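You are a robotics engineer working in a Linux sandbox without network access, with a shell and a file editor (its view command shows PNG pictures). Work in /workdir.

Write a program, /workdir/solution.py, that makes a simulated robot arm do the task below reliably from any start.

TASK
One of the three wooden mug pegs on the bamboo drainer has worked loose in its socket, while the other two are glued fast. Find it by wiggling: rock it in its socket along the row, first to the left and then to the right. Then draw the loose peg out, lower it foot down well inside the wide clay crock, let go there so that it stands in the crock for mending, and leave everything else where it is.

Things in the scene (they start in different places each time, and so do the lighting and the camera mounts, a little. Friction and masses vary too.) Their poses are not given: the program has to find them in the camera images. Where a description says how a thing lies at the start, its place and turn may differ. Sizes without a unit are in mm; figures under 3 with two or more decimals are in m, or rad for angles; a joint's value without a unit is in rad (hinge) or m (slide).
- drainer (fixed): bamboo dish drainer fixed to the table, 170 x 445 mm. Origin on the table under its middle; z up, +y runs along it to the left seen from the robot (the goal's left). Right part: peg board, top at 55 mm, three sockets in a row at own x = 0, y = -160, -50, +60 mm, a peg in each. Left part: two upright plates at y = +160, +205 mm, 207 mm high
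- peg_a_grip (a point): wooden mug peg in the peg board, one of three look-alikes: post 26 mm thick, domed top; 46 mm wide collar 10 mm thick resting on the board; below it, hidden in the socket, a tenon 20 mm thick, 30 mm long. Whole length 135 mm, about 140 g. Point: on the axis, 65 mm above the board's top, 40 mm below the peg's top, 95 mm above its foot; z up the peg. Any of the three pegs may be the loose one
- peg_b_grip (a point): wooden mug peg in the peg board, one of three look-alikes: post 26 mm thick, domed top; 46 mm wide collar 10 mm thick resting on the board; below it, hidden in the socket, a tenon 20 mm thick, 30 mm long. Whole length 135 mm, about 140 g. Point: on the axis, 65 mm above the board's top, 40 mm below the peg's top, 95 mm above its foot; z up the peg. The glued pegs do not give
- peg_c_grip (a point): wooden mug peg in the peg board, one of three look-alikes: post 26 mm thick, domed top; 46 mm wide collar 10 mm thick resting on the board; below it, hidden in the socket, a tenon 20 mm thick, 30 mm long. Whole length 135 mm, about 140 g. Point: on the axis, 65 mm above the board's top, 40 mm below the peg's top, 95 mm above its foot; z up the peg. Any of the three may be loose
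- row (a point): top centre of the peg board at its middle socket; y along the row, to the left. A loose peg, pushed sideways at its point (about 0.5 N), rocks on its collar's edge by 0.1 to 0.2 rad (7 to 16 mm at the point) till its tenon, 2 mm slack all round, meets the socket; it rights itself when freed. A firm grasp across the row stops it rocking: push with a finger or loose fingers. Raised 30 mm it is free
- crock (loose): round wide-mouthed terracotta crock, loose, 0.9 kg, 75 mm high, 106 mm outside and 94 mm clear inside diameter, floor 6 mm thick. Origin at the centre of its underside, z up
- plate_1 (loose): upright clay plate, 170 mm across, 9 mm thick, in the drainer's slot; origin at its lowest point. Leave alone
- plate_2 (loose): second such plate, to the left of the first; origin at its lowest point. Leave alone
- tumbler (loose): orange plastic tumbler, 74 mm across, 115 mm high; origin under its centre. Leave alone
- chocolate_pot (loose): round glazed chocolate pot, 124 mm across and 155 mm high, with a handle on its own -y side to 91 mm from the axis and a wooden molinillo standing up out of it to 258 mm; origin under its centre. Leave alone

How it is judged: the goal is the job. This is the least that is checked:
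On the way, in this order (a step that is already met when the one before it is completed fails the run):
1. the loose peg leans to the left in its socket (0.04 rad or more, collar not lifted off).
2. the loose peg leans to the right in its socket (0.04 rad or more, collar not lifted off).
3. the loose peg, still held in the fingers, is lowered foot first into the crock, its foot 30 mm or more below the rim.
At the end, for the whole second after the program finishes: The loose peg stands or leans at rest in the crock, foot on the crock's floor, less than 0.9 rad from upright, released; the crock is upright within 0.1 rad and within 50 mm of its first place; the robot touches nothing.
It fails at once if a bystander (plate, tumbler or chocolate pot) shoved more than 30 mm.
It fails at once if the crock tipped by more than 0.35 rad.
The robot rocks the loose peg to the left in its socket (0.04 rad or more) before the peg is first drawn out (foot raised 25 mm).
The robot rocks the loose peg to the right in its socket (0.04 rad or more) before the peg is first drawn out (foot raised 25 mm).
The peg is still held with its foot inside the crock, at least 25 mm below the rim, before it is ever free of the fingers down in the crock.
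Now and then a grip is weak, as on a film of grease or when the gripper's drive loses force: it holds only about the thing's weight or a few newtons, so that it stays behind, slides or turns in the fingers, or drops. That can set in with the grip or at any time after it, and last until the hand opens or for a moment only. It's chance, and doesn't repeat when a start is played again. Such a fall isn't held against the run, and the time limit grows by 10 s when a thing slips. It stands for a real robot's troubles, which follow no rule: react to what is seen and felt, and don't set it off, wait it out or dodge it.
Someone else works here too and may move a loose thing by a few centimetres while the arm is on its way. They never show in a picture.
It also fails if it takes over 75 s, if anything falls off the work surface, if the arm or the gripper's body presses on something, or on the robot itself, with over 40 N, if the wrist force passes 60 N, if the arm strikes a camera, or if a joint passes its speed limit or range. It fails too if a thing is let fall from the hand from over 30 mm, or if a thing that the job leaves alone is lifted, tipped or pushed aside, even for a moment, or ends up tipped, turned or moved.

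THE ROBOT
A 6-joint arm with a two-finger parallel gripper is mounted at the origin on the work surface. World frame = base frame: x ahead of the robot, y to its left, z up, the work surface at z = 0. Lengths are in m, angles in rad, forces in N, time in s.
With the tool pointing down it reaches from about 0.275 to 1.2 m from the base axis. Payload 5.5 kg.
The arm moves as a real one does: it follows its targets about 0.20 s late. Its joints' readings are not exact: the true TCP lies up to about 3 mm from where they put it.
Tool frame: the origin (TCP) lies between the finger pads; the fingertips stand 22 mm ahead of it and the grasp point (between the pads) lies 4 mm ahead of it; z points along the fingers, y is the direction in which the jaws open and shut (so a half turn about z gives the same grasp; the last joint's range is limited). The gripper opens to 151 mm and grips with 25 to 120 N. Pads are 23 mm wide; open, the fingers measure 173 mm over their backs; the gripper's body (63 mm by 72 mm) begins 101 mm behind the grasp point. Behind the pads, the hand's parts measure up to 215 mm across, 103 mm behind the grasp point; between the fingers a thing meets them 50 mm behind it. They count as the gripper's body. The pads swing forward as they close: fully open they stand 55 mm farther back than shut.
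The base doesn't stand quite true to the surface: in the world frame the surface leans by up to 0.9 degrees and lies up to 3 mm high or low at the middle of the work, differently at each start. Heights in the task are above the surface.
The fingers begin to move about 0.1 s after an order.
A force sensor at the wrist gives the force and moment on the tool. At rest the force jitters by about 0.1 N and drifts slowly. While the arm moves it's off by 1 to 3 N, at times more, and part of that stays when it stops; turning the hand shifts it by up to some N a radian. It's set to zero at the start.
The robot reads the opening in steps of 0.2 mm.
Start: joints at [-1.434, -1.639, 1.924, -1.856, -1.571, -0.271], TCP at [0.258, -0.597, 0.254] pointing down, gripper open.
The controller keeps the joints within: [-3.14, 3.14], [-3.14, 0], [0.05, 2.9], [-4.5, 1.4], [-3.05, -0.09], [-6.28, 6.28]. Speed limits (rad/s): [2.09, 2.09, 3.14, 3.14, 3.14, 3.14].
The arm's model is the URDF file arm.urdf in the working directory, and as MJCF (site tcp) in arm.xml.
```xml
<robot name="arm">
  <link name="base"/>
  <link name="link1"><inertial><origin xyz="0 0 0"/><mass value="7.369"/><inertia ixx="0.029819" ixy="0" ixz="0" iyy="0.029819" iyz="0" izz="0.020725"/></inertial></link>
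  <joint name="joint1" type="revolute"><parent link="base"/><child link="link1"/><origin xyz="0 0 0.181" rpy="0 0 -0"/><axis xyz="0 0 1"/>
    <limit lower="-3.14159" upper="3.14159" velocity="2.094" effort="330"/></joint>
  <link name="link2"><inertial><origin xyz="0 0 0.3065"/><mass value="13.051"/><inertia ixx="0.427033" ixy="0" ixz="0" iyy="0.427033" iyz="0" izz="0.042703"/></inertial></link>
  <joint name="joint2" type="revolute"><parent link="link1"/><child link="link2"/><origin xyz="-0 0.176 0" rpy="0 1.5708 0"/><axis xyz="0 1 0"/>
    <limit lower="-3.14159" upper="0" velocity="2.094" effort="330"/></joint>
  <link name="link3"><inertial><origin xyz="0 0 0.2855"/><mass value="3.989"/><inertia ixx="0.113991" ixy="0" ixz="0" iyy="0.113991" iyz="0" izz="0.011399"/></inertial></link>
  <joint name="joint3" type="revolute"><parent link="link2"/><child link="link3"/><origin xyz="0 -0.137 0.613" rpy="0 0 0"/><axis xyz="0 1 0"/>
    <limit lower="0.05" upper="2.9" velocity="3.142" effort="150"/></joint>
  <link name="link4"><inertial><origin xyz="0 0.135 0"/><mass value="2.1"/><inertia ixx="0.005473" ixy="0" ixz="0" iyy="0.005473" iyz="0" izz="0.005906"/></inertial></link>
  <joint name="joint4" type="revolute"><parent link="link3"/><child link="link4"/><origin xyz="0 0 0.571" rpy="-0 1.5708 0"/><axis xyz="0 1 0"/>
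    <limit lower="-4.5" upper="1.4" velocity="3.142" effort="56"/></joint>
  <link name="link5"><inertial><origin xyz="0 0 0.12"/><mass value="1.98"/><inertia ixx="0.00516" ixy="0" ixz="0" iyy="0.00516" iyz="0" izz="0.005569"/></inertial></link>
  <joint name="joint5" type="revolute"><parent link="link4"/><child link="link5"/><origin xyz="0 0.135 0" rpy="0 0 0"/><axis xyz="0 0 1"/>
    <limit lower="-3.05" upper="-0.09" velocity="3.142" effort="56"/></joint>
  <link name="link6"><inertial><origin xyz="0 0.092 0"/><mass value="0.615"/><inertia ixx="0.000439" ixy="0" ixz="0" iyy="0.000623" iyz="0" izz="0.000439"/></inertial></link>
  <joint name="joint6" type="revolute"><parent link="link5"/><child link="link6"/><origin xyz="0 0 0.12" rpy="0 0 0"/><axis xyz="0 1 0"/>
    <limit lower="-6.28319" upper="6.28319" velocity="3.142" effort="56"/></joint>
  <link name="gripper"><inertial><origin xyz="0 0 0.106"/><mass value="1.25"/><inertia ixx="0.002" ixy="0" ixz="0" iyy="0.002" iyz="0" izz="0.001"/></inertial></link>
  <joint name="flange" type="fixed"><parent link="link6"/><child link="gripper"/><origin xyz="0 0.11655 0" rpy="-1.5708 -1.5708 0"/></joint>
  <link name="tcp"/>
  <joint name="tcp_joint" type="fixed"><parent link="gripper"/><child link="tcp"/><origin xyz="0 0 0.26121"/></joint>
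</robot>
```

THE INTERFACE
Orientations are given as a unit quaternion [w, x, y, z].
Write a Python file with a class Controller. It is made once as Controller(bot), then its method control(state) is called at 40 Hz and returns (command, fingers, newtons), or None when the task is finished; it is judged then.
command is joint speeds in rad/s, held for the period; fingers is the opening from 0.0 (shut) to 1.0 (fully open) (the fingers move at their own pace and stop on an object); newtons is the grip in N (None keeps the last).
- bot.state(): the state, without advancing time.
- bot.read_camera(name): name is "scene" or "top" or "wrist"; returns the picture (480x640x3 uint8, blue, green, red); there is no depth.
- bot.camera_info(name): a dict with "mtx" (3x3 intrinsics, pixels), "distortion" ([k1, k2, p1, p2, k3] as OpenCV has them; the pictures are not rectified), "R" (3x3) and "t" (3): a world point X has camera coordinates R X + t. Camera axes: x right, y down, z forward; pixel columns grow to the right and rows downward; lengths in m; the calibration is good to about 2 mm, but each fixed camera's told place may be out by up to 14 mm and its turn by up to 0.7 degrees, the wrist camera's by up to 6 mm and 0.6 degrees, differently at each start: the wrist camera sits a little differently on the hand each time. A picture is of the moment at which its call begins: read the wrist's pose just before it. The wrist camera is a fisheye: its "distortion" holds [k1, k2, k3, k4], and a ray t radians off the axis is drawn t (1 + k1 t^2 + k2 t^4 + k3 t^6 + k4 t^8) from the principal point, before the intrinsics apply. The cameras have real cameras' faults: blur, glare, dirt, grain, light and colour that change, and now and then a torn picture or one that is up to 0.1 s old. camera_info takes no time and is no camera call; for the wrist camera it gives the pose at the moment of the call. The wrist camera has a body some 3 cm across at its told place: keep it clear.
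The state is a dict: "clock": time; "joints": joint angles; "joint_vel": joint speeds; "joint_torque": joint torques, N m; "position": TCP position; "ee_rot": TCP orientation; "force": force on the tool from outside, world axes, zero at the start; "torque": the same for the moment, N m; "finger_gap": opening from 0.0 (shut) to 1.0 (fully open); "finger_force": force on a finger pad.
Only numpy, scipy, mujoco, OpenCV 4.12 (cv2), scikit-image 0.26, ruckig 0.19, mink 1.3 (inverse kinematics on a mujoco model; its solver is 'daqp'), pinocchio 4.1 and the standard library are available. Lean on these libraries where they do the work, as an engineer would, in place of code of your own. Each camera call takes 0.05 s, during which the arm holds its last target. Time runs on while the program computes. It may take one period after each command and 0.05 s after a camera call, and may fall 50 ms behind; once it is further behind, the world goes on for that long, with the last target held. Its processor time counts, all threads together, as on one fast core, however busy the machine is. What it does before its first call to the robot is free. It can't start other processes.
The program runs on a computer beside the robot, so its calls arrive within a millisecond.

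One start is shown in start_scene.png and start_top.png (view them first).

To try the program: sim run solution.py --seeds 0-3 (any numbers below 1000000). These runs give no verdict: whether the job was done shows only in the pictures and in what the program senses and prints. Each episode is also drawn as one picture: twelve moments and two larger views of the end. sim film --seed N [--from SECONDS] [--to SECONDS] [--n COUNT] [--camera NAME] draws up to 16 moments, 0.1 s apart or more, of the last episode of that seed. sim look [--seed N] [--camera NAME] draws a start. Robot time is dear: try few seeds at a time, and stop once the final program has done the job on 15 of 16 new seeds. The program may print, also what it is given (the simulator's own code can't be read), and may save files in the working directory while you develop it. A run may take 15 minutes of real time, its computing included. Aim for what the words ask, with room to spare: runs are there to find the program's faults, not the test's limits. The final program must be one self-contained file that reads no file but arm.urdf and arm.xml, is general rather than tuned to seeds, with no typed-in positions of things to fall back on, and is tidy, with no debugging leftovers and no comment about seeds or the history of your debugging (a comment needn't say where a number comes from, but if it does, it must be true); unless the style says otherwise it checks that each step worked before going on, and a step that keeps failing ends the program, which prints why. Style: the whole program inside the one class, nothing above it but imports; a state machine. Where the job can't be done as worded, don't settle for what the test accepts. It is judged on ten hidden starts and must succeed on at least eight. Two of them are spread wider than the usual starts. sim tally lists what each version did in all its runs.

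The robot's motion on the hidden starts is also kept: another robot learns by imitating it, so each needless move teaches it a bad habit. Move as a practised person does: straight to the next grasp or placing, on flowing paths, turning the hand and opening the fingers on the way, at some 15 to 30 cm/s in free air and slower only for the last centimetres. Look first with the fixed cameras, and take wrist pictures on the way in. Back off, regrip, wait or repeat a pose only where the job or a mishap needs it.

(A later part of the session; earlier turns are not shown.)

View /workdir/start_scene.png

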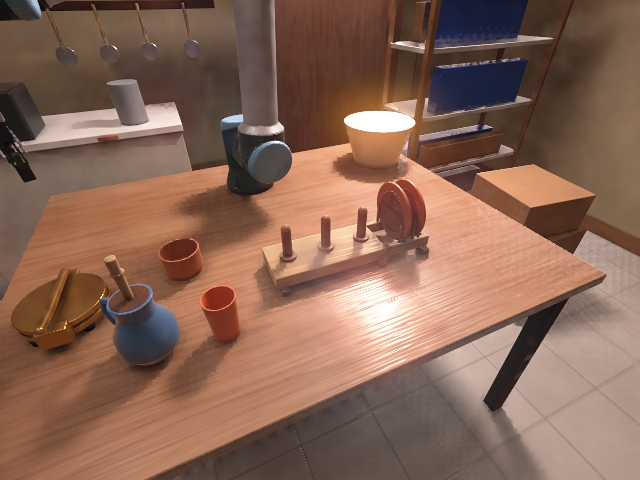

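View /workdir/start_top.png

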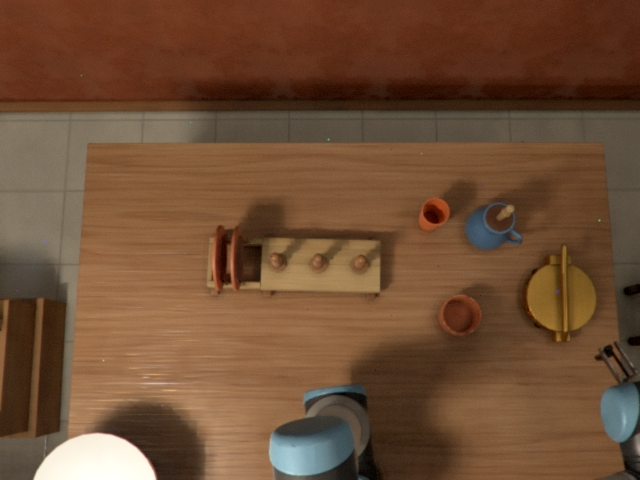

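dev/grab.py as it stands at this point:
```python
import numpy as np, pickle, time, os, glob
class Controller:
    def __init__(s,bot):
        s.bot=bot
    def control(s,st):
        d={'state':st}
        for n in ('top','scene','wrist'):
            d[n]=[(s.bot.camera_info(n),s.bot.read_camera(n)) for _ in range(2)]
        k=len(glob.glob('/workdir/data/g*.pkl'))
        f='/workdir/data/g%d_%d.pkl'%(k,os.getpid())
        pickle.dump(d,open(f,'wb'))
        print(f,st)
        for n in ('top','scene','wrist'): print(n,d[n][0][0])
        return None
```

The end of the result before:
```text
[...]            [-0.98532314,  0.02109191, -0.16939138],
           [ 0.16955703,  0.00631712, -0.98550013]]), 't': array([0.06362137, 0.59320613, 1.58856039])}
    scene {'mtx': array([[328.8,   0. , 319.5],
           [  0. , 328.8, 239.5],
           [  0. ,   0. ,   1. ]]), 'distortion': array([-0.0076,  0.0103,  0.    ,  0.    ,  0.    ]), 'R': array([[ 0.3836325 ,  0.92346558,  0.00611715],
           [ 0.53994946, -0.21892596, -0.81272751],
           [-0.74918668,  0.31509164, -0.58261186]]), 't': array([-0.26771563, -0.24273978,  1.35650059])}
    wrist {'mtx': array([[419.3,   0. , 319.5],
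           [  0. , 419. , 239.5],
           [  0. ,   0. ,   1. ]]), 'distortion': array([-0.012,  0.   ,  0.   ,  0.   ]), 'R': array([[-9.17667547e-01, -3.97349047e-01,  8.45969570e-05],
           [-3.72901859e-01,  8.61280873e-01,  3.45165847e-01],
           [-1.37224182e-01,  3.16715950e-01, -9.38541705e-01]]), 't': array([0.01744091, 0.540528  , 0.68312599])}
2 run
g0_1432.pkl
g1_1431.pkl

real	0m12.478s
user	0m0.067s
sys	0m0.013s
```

```bash
cd /workdir; sed -i "/print(n,d/d; s/print(f,st)/print(f)/" dev/grab.py; sim run dev/grab.py --seeds 2-31 > dev/grab.log; cat > dev/ren.py <<'E'
import re,os,sys
seed=None
for l in open(sys.argv[1]):
    m=re.match(r'seed (\d+)',l)
    if m: seed=int(m[1])
    m=re.search(r'(/workdir/data/g\S+pkl)',l)
    if m: os.rename(m[1],'/workdir/data/s%d.pkl'%seed)
E
python dev/ren.py dev/grab.log; mv data/g1_1431.pkl data/s0.pkl; mv data/g0_1432.pkl data/s1.pkl; ls data
cat > dev/a.py <<'E'
import pickle,numpy as np,cv2
from scipy.spatial.transform import Rotation as Ro
np.set_printoptions(precision=4,suppress=True)
T=[];S=[];W=[]
for s in range(32):
    d=pickle.load(open(f'data/s{s}.pkl','rb'))
    T.append(d['top'][0][1][130:370,140:600]);S.append(d['scene'][0][1][140:380,40:500]);W.append(cv2.resize(d['wrist'][1][1],(320,240)))
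    if s<3:
        for n in('top','scene','wrist'):
            c=d[n][0][0];print(n,-c['R'].T@c['t'])
        st=d['state'];R=Ro.from_quat(st['ee_rot'],scalar_first=True).as_matrix()
        print(R.T@(-c['R'].T@c['t']-st['position']),'\n',R.T@c['R'].T,'\n',R)
for n,L in(('T',T),('S',S),('W',W)):
    cv2.imwrite(f'dev/{n}.png',np.vstack([np.hstack(L[i:i+4]) for i in range(0,32,4)]))
E
python dev/a.py
```

View /workdir/dev/T.png

View /workdir/dev/S.png

View /workdir/dev/W.png

```text
s0.pkl
s1.pkl
s10.pkl
s11.pkl
s12.pkl
s13.pkl
s14.pkl
s15.pkl
s16.pkl
s17.pkl
s18.pkl
s19.pkl
s2.pkl
s20.pkl
s21.pkl
s22.pkl
s23.pkl
s24.pkl
s25.pkl
s26.pkl
s27.pkl
s28.pkl
s29.pkl
s3.pkl
s30.pkl
s31.pkl
s4.pkl
s5.pkl
s6.pkl
s7.pkl
s8.pkl
s9.pkl
top [0.3235 0.0123 1.6512]
scene [ 1.2365 -0.2202  0.6492]
wrist [ 0.3113 -0.675   0.4546]
[ 0.0931 -0.0181 -0.2006] 
 [[ 0.0008 -0.9385 -0.3452]
 [ 1.      0.0007  0.0004]
 [-0.0001 -0.3452  0.9385]] 
 [[ 0.3966 -0.918  -0.    ]
 [-0.918  -0.3966  0.    ]
 [-0.      0.     -1.    ]]
top [0.3164 0.0411 1.6666]
scene [ 1.25   -0.2333  0.5947]
wrist [ 0.3113 -0.675   0.4546]
[ 0.0931 -0.0181 -0.2006] 
 [[ 0.0008 -0.9385 -0.3452]
 [ 1.      0.0008  0.0004]
 [-0.0001 -0.3452  0.9385]] 
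 [[ 0.3966 -0.918  -0.    ]
 [-0.918  -0.3966 -0.    ]
 [ 0.      0.     -1.    ]]
top [0.3097 0.0354 1.6763]
scene [ 1.2515 -0.2087  0.6253]
wrist [ 0.3113 -0.675   0.4546]
[ 0.0931 -0.0181 -0.2006] 
 [[ 0.0008 -0.9385 -0.3452]
 [ 1.      0.0008  0.0004]
 [-0.0001 -0.3452  0.9385]] 
 [[ 0.3966 -0.918  -0.    ]
 [-0.918  -0.3966  0.    ]
 [-0.      0.     -1.    ]]
```

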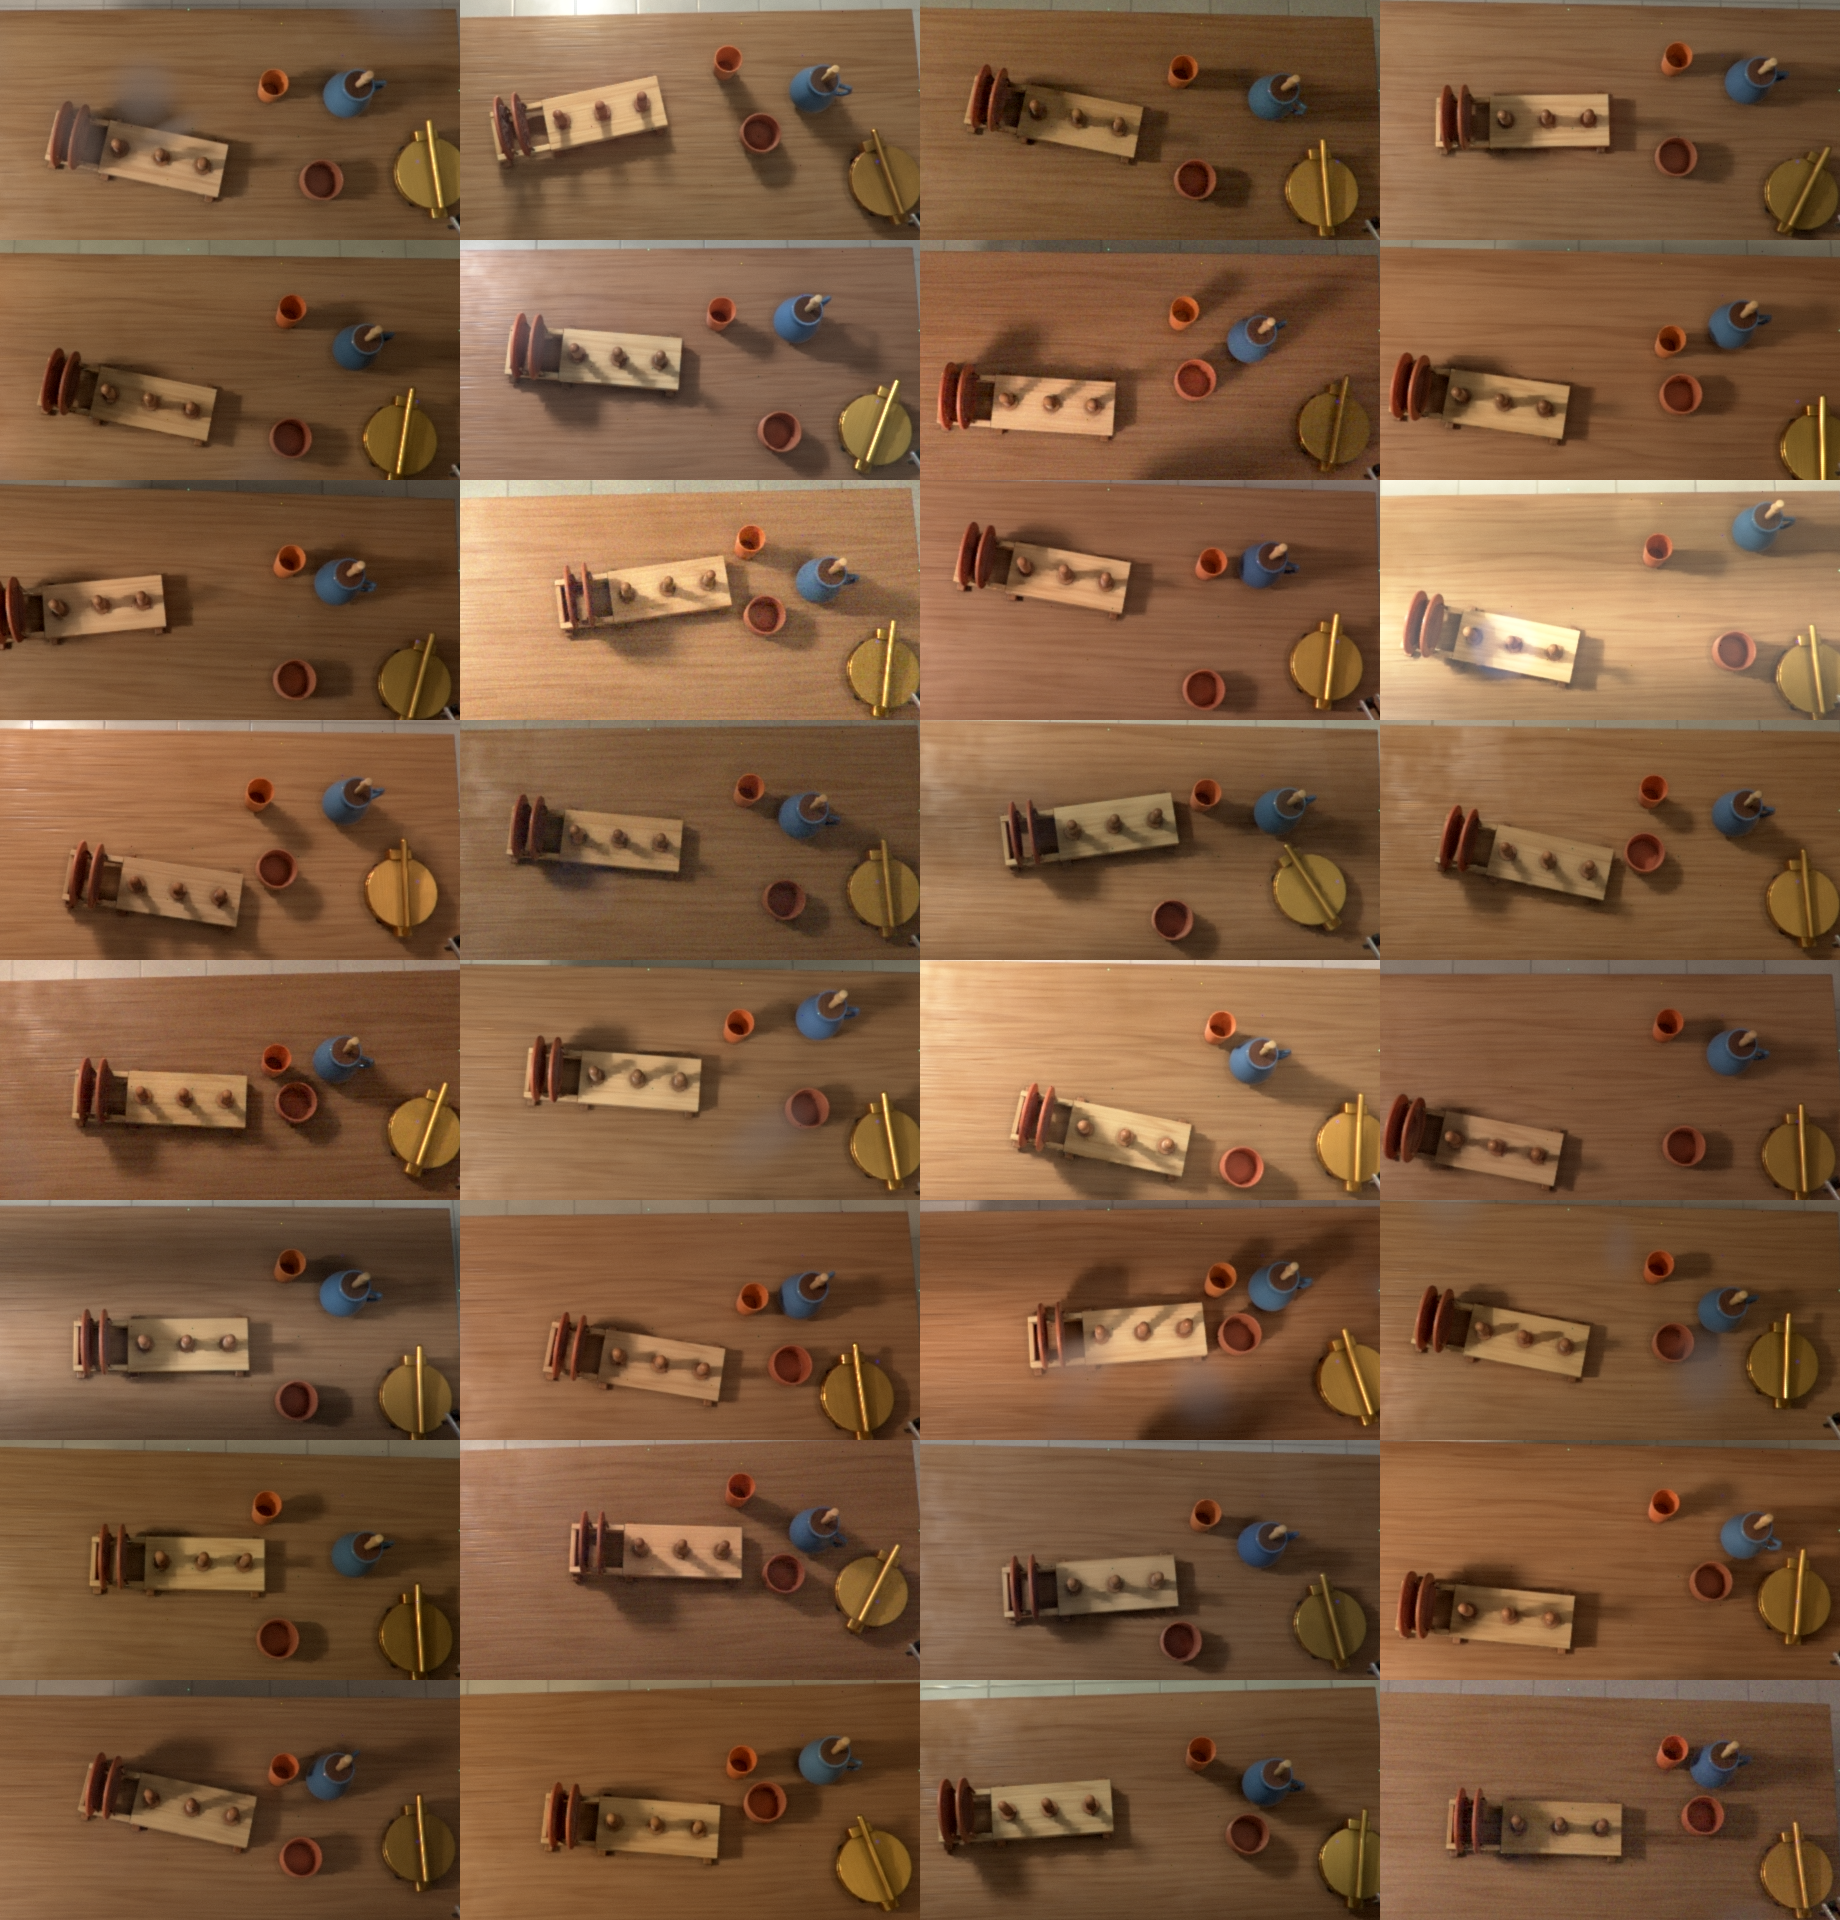

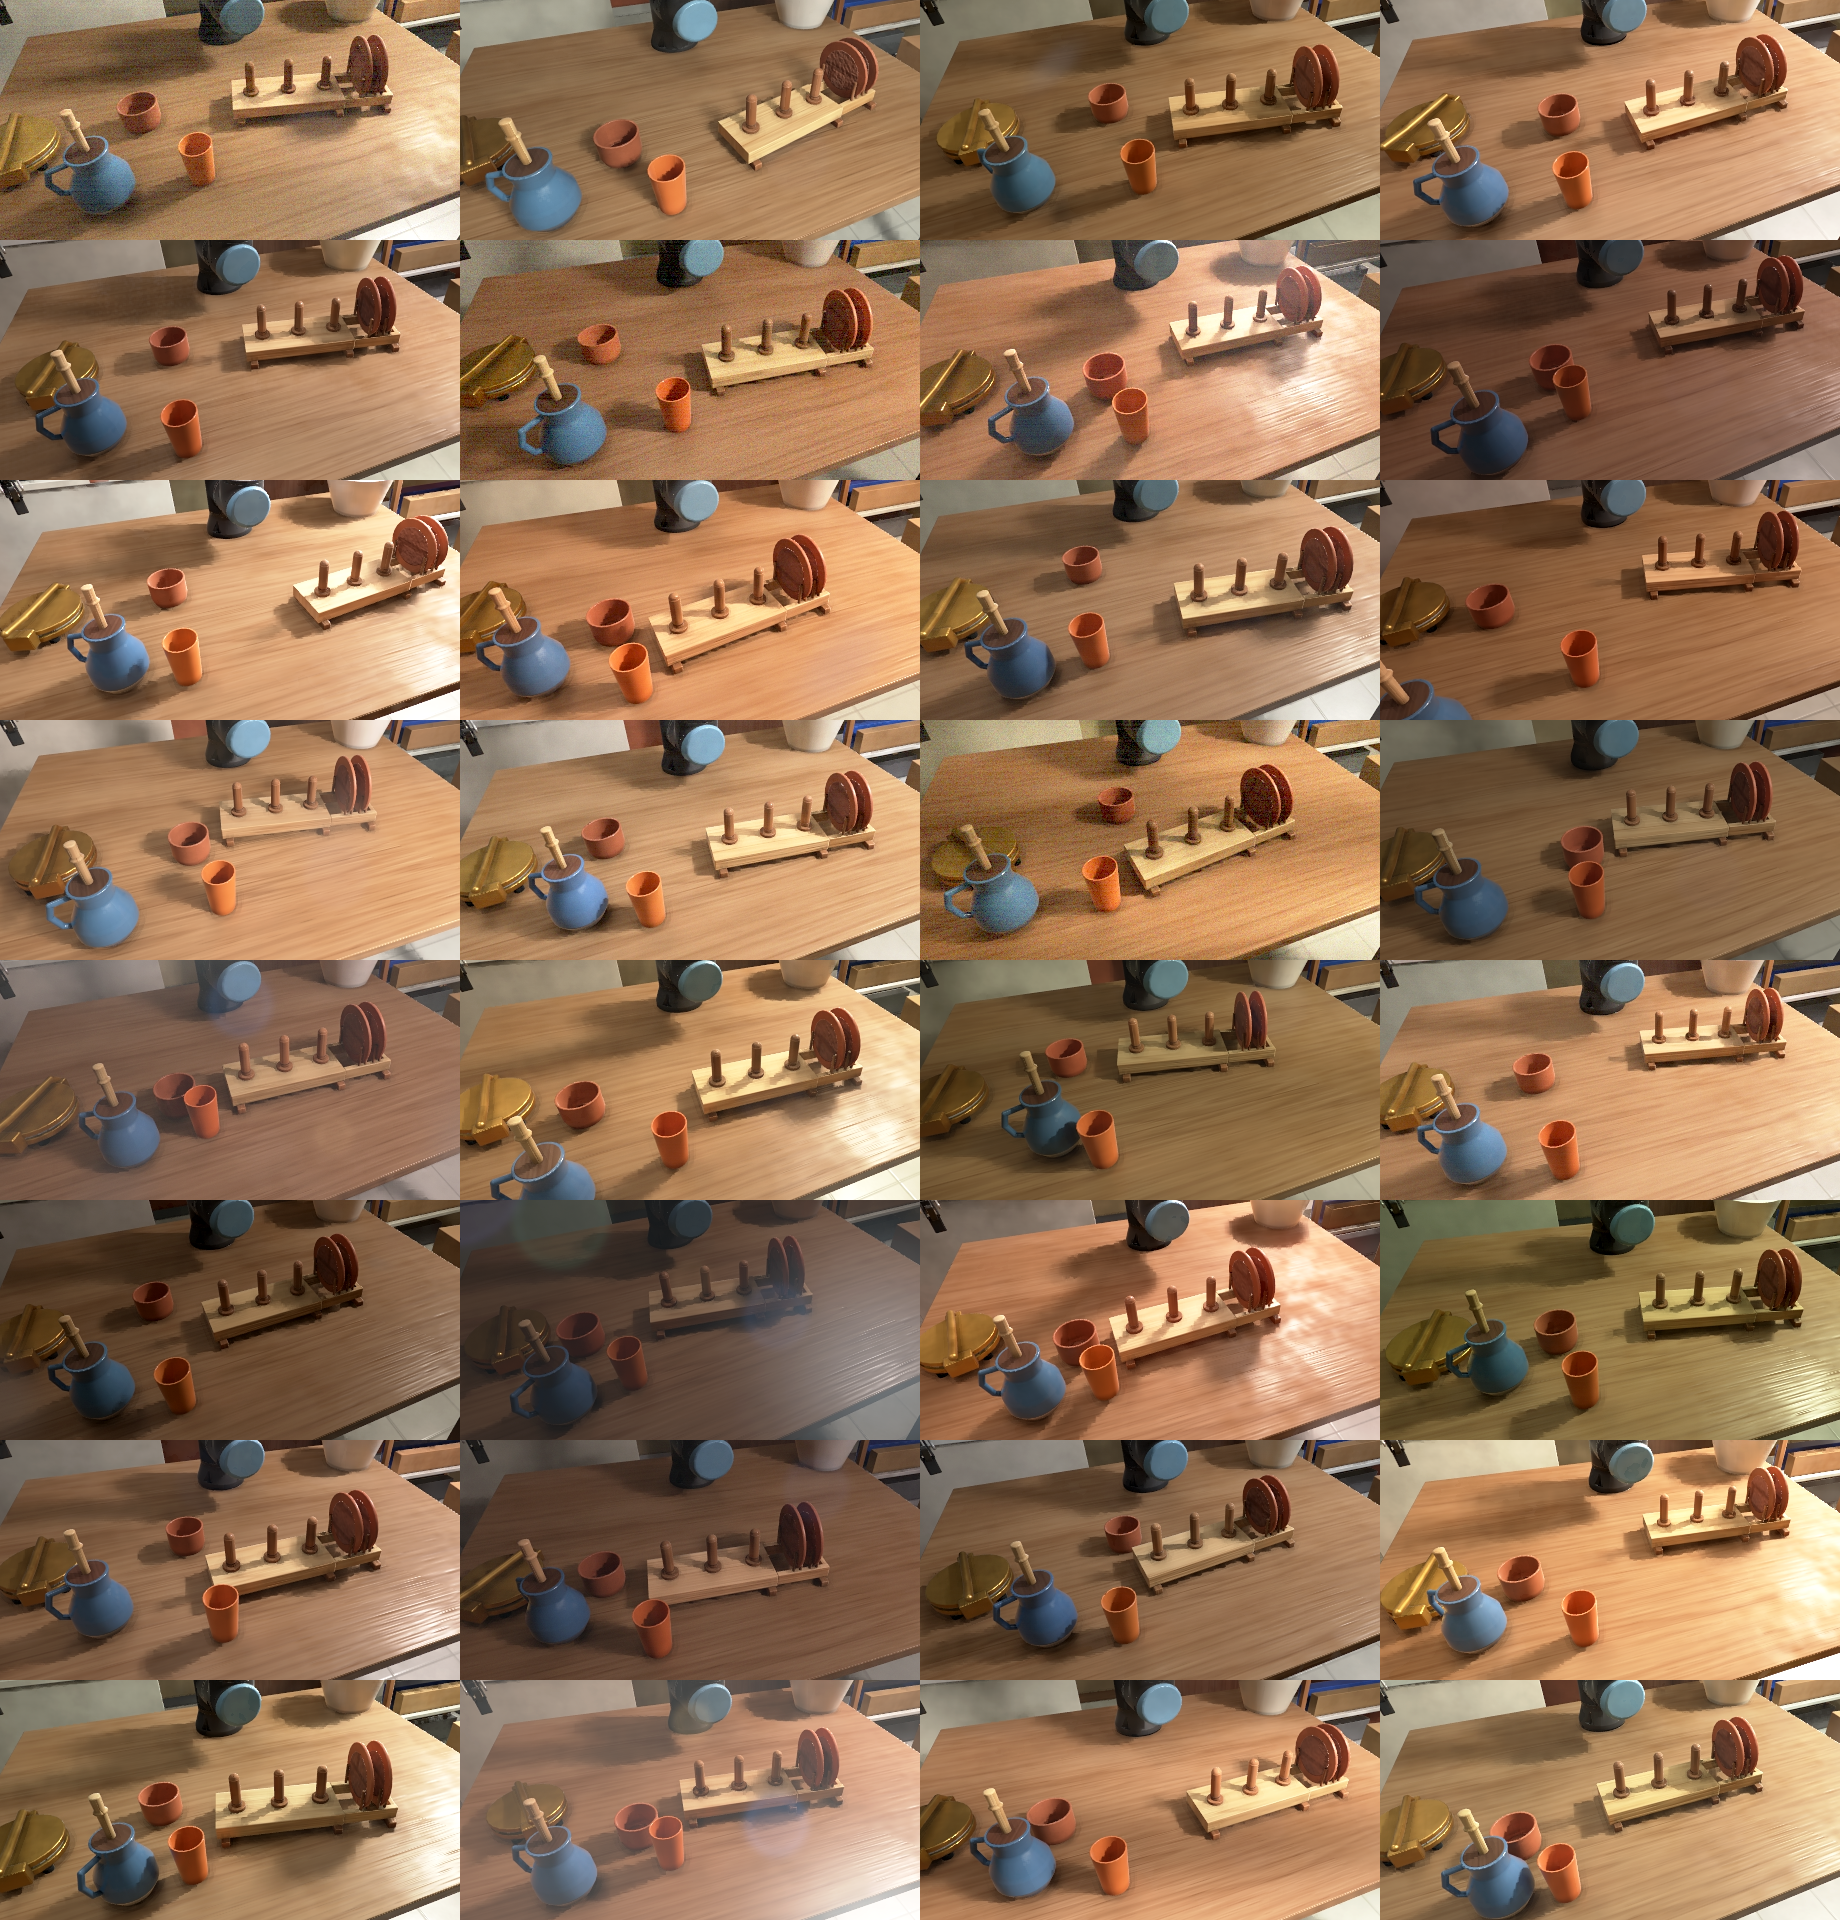

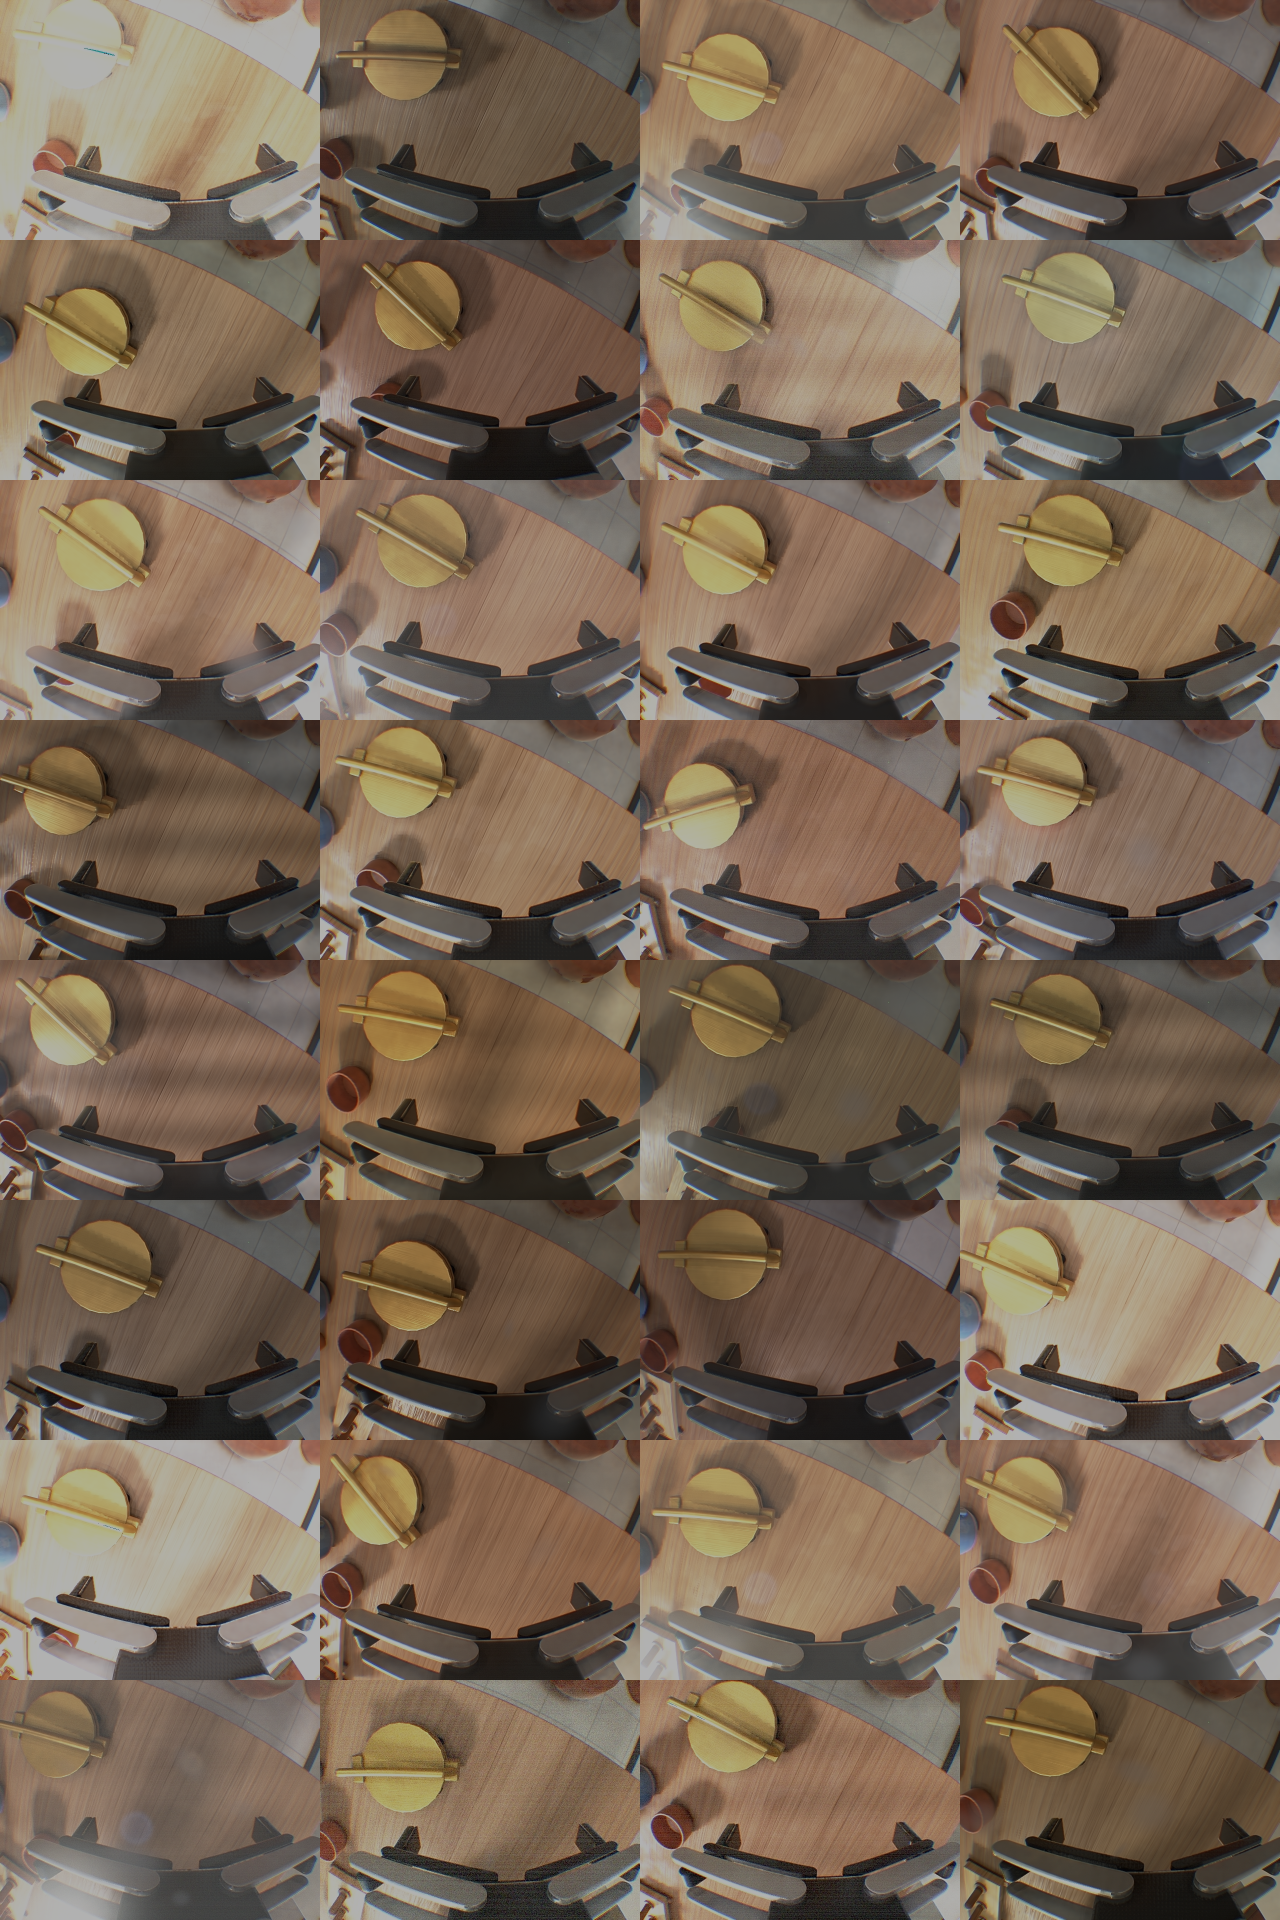

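```bash
cd /workdir; cat > dev/b.py <<'E'
import pickle,numpy as np,cv2
def proj(c,P):
    X=P@c['R'].T+c['t'];x=X[...,:2]/X[...,2:];r2=(x**2).sum(-1,keepdims=True);k=c['distortion']
    x=x*(1+k[0]*r2+k[1]*r2**2);K=c['mtx'];return (x*[K[0,0],K[1,1]]+K[:2,2]).astype(np.float32)
L=[]
for s in (3,20,17):
    d=pickle.load(open(f'data/s{s}.pkl','rb'))
    c,im=d['top'][0]
    xs=0.85-np.arange(550)*.001; ys=0.45-np.arange(1100)*.001
    P=np.stack([*np.meshgrid(xs,ys,indexing='ij'),np.full((550,1100),.055)],-1)
    o=cv2.remap(im,proj(c,P),None,cv2.INTER_CUBIC)
    c,im=d['scene'][0]
    L.append(np.hstack([o,cv2.resize(im[160:325,210:460],(833,550),interpolation=cv2.INTER_CUBIC)]))
cv2.imwrite('dev/m.png',np.vstack(L))
E
python dev/b.py
```

View /workdir/dev/m.png

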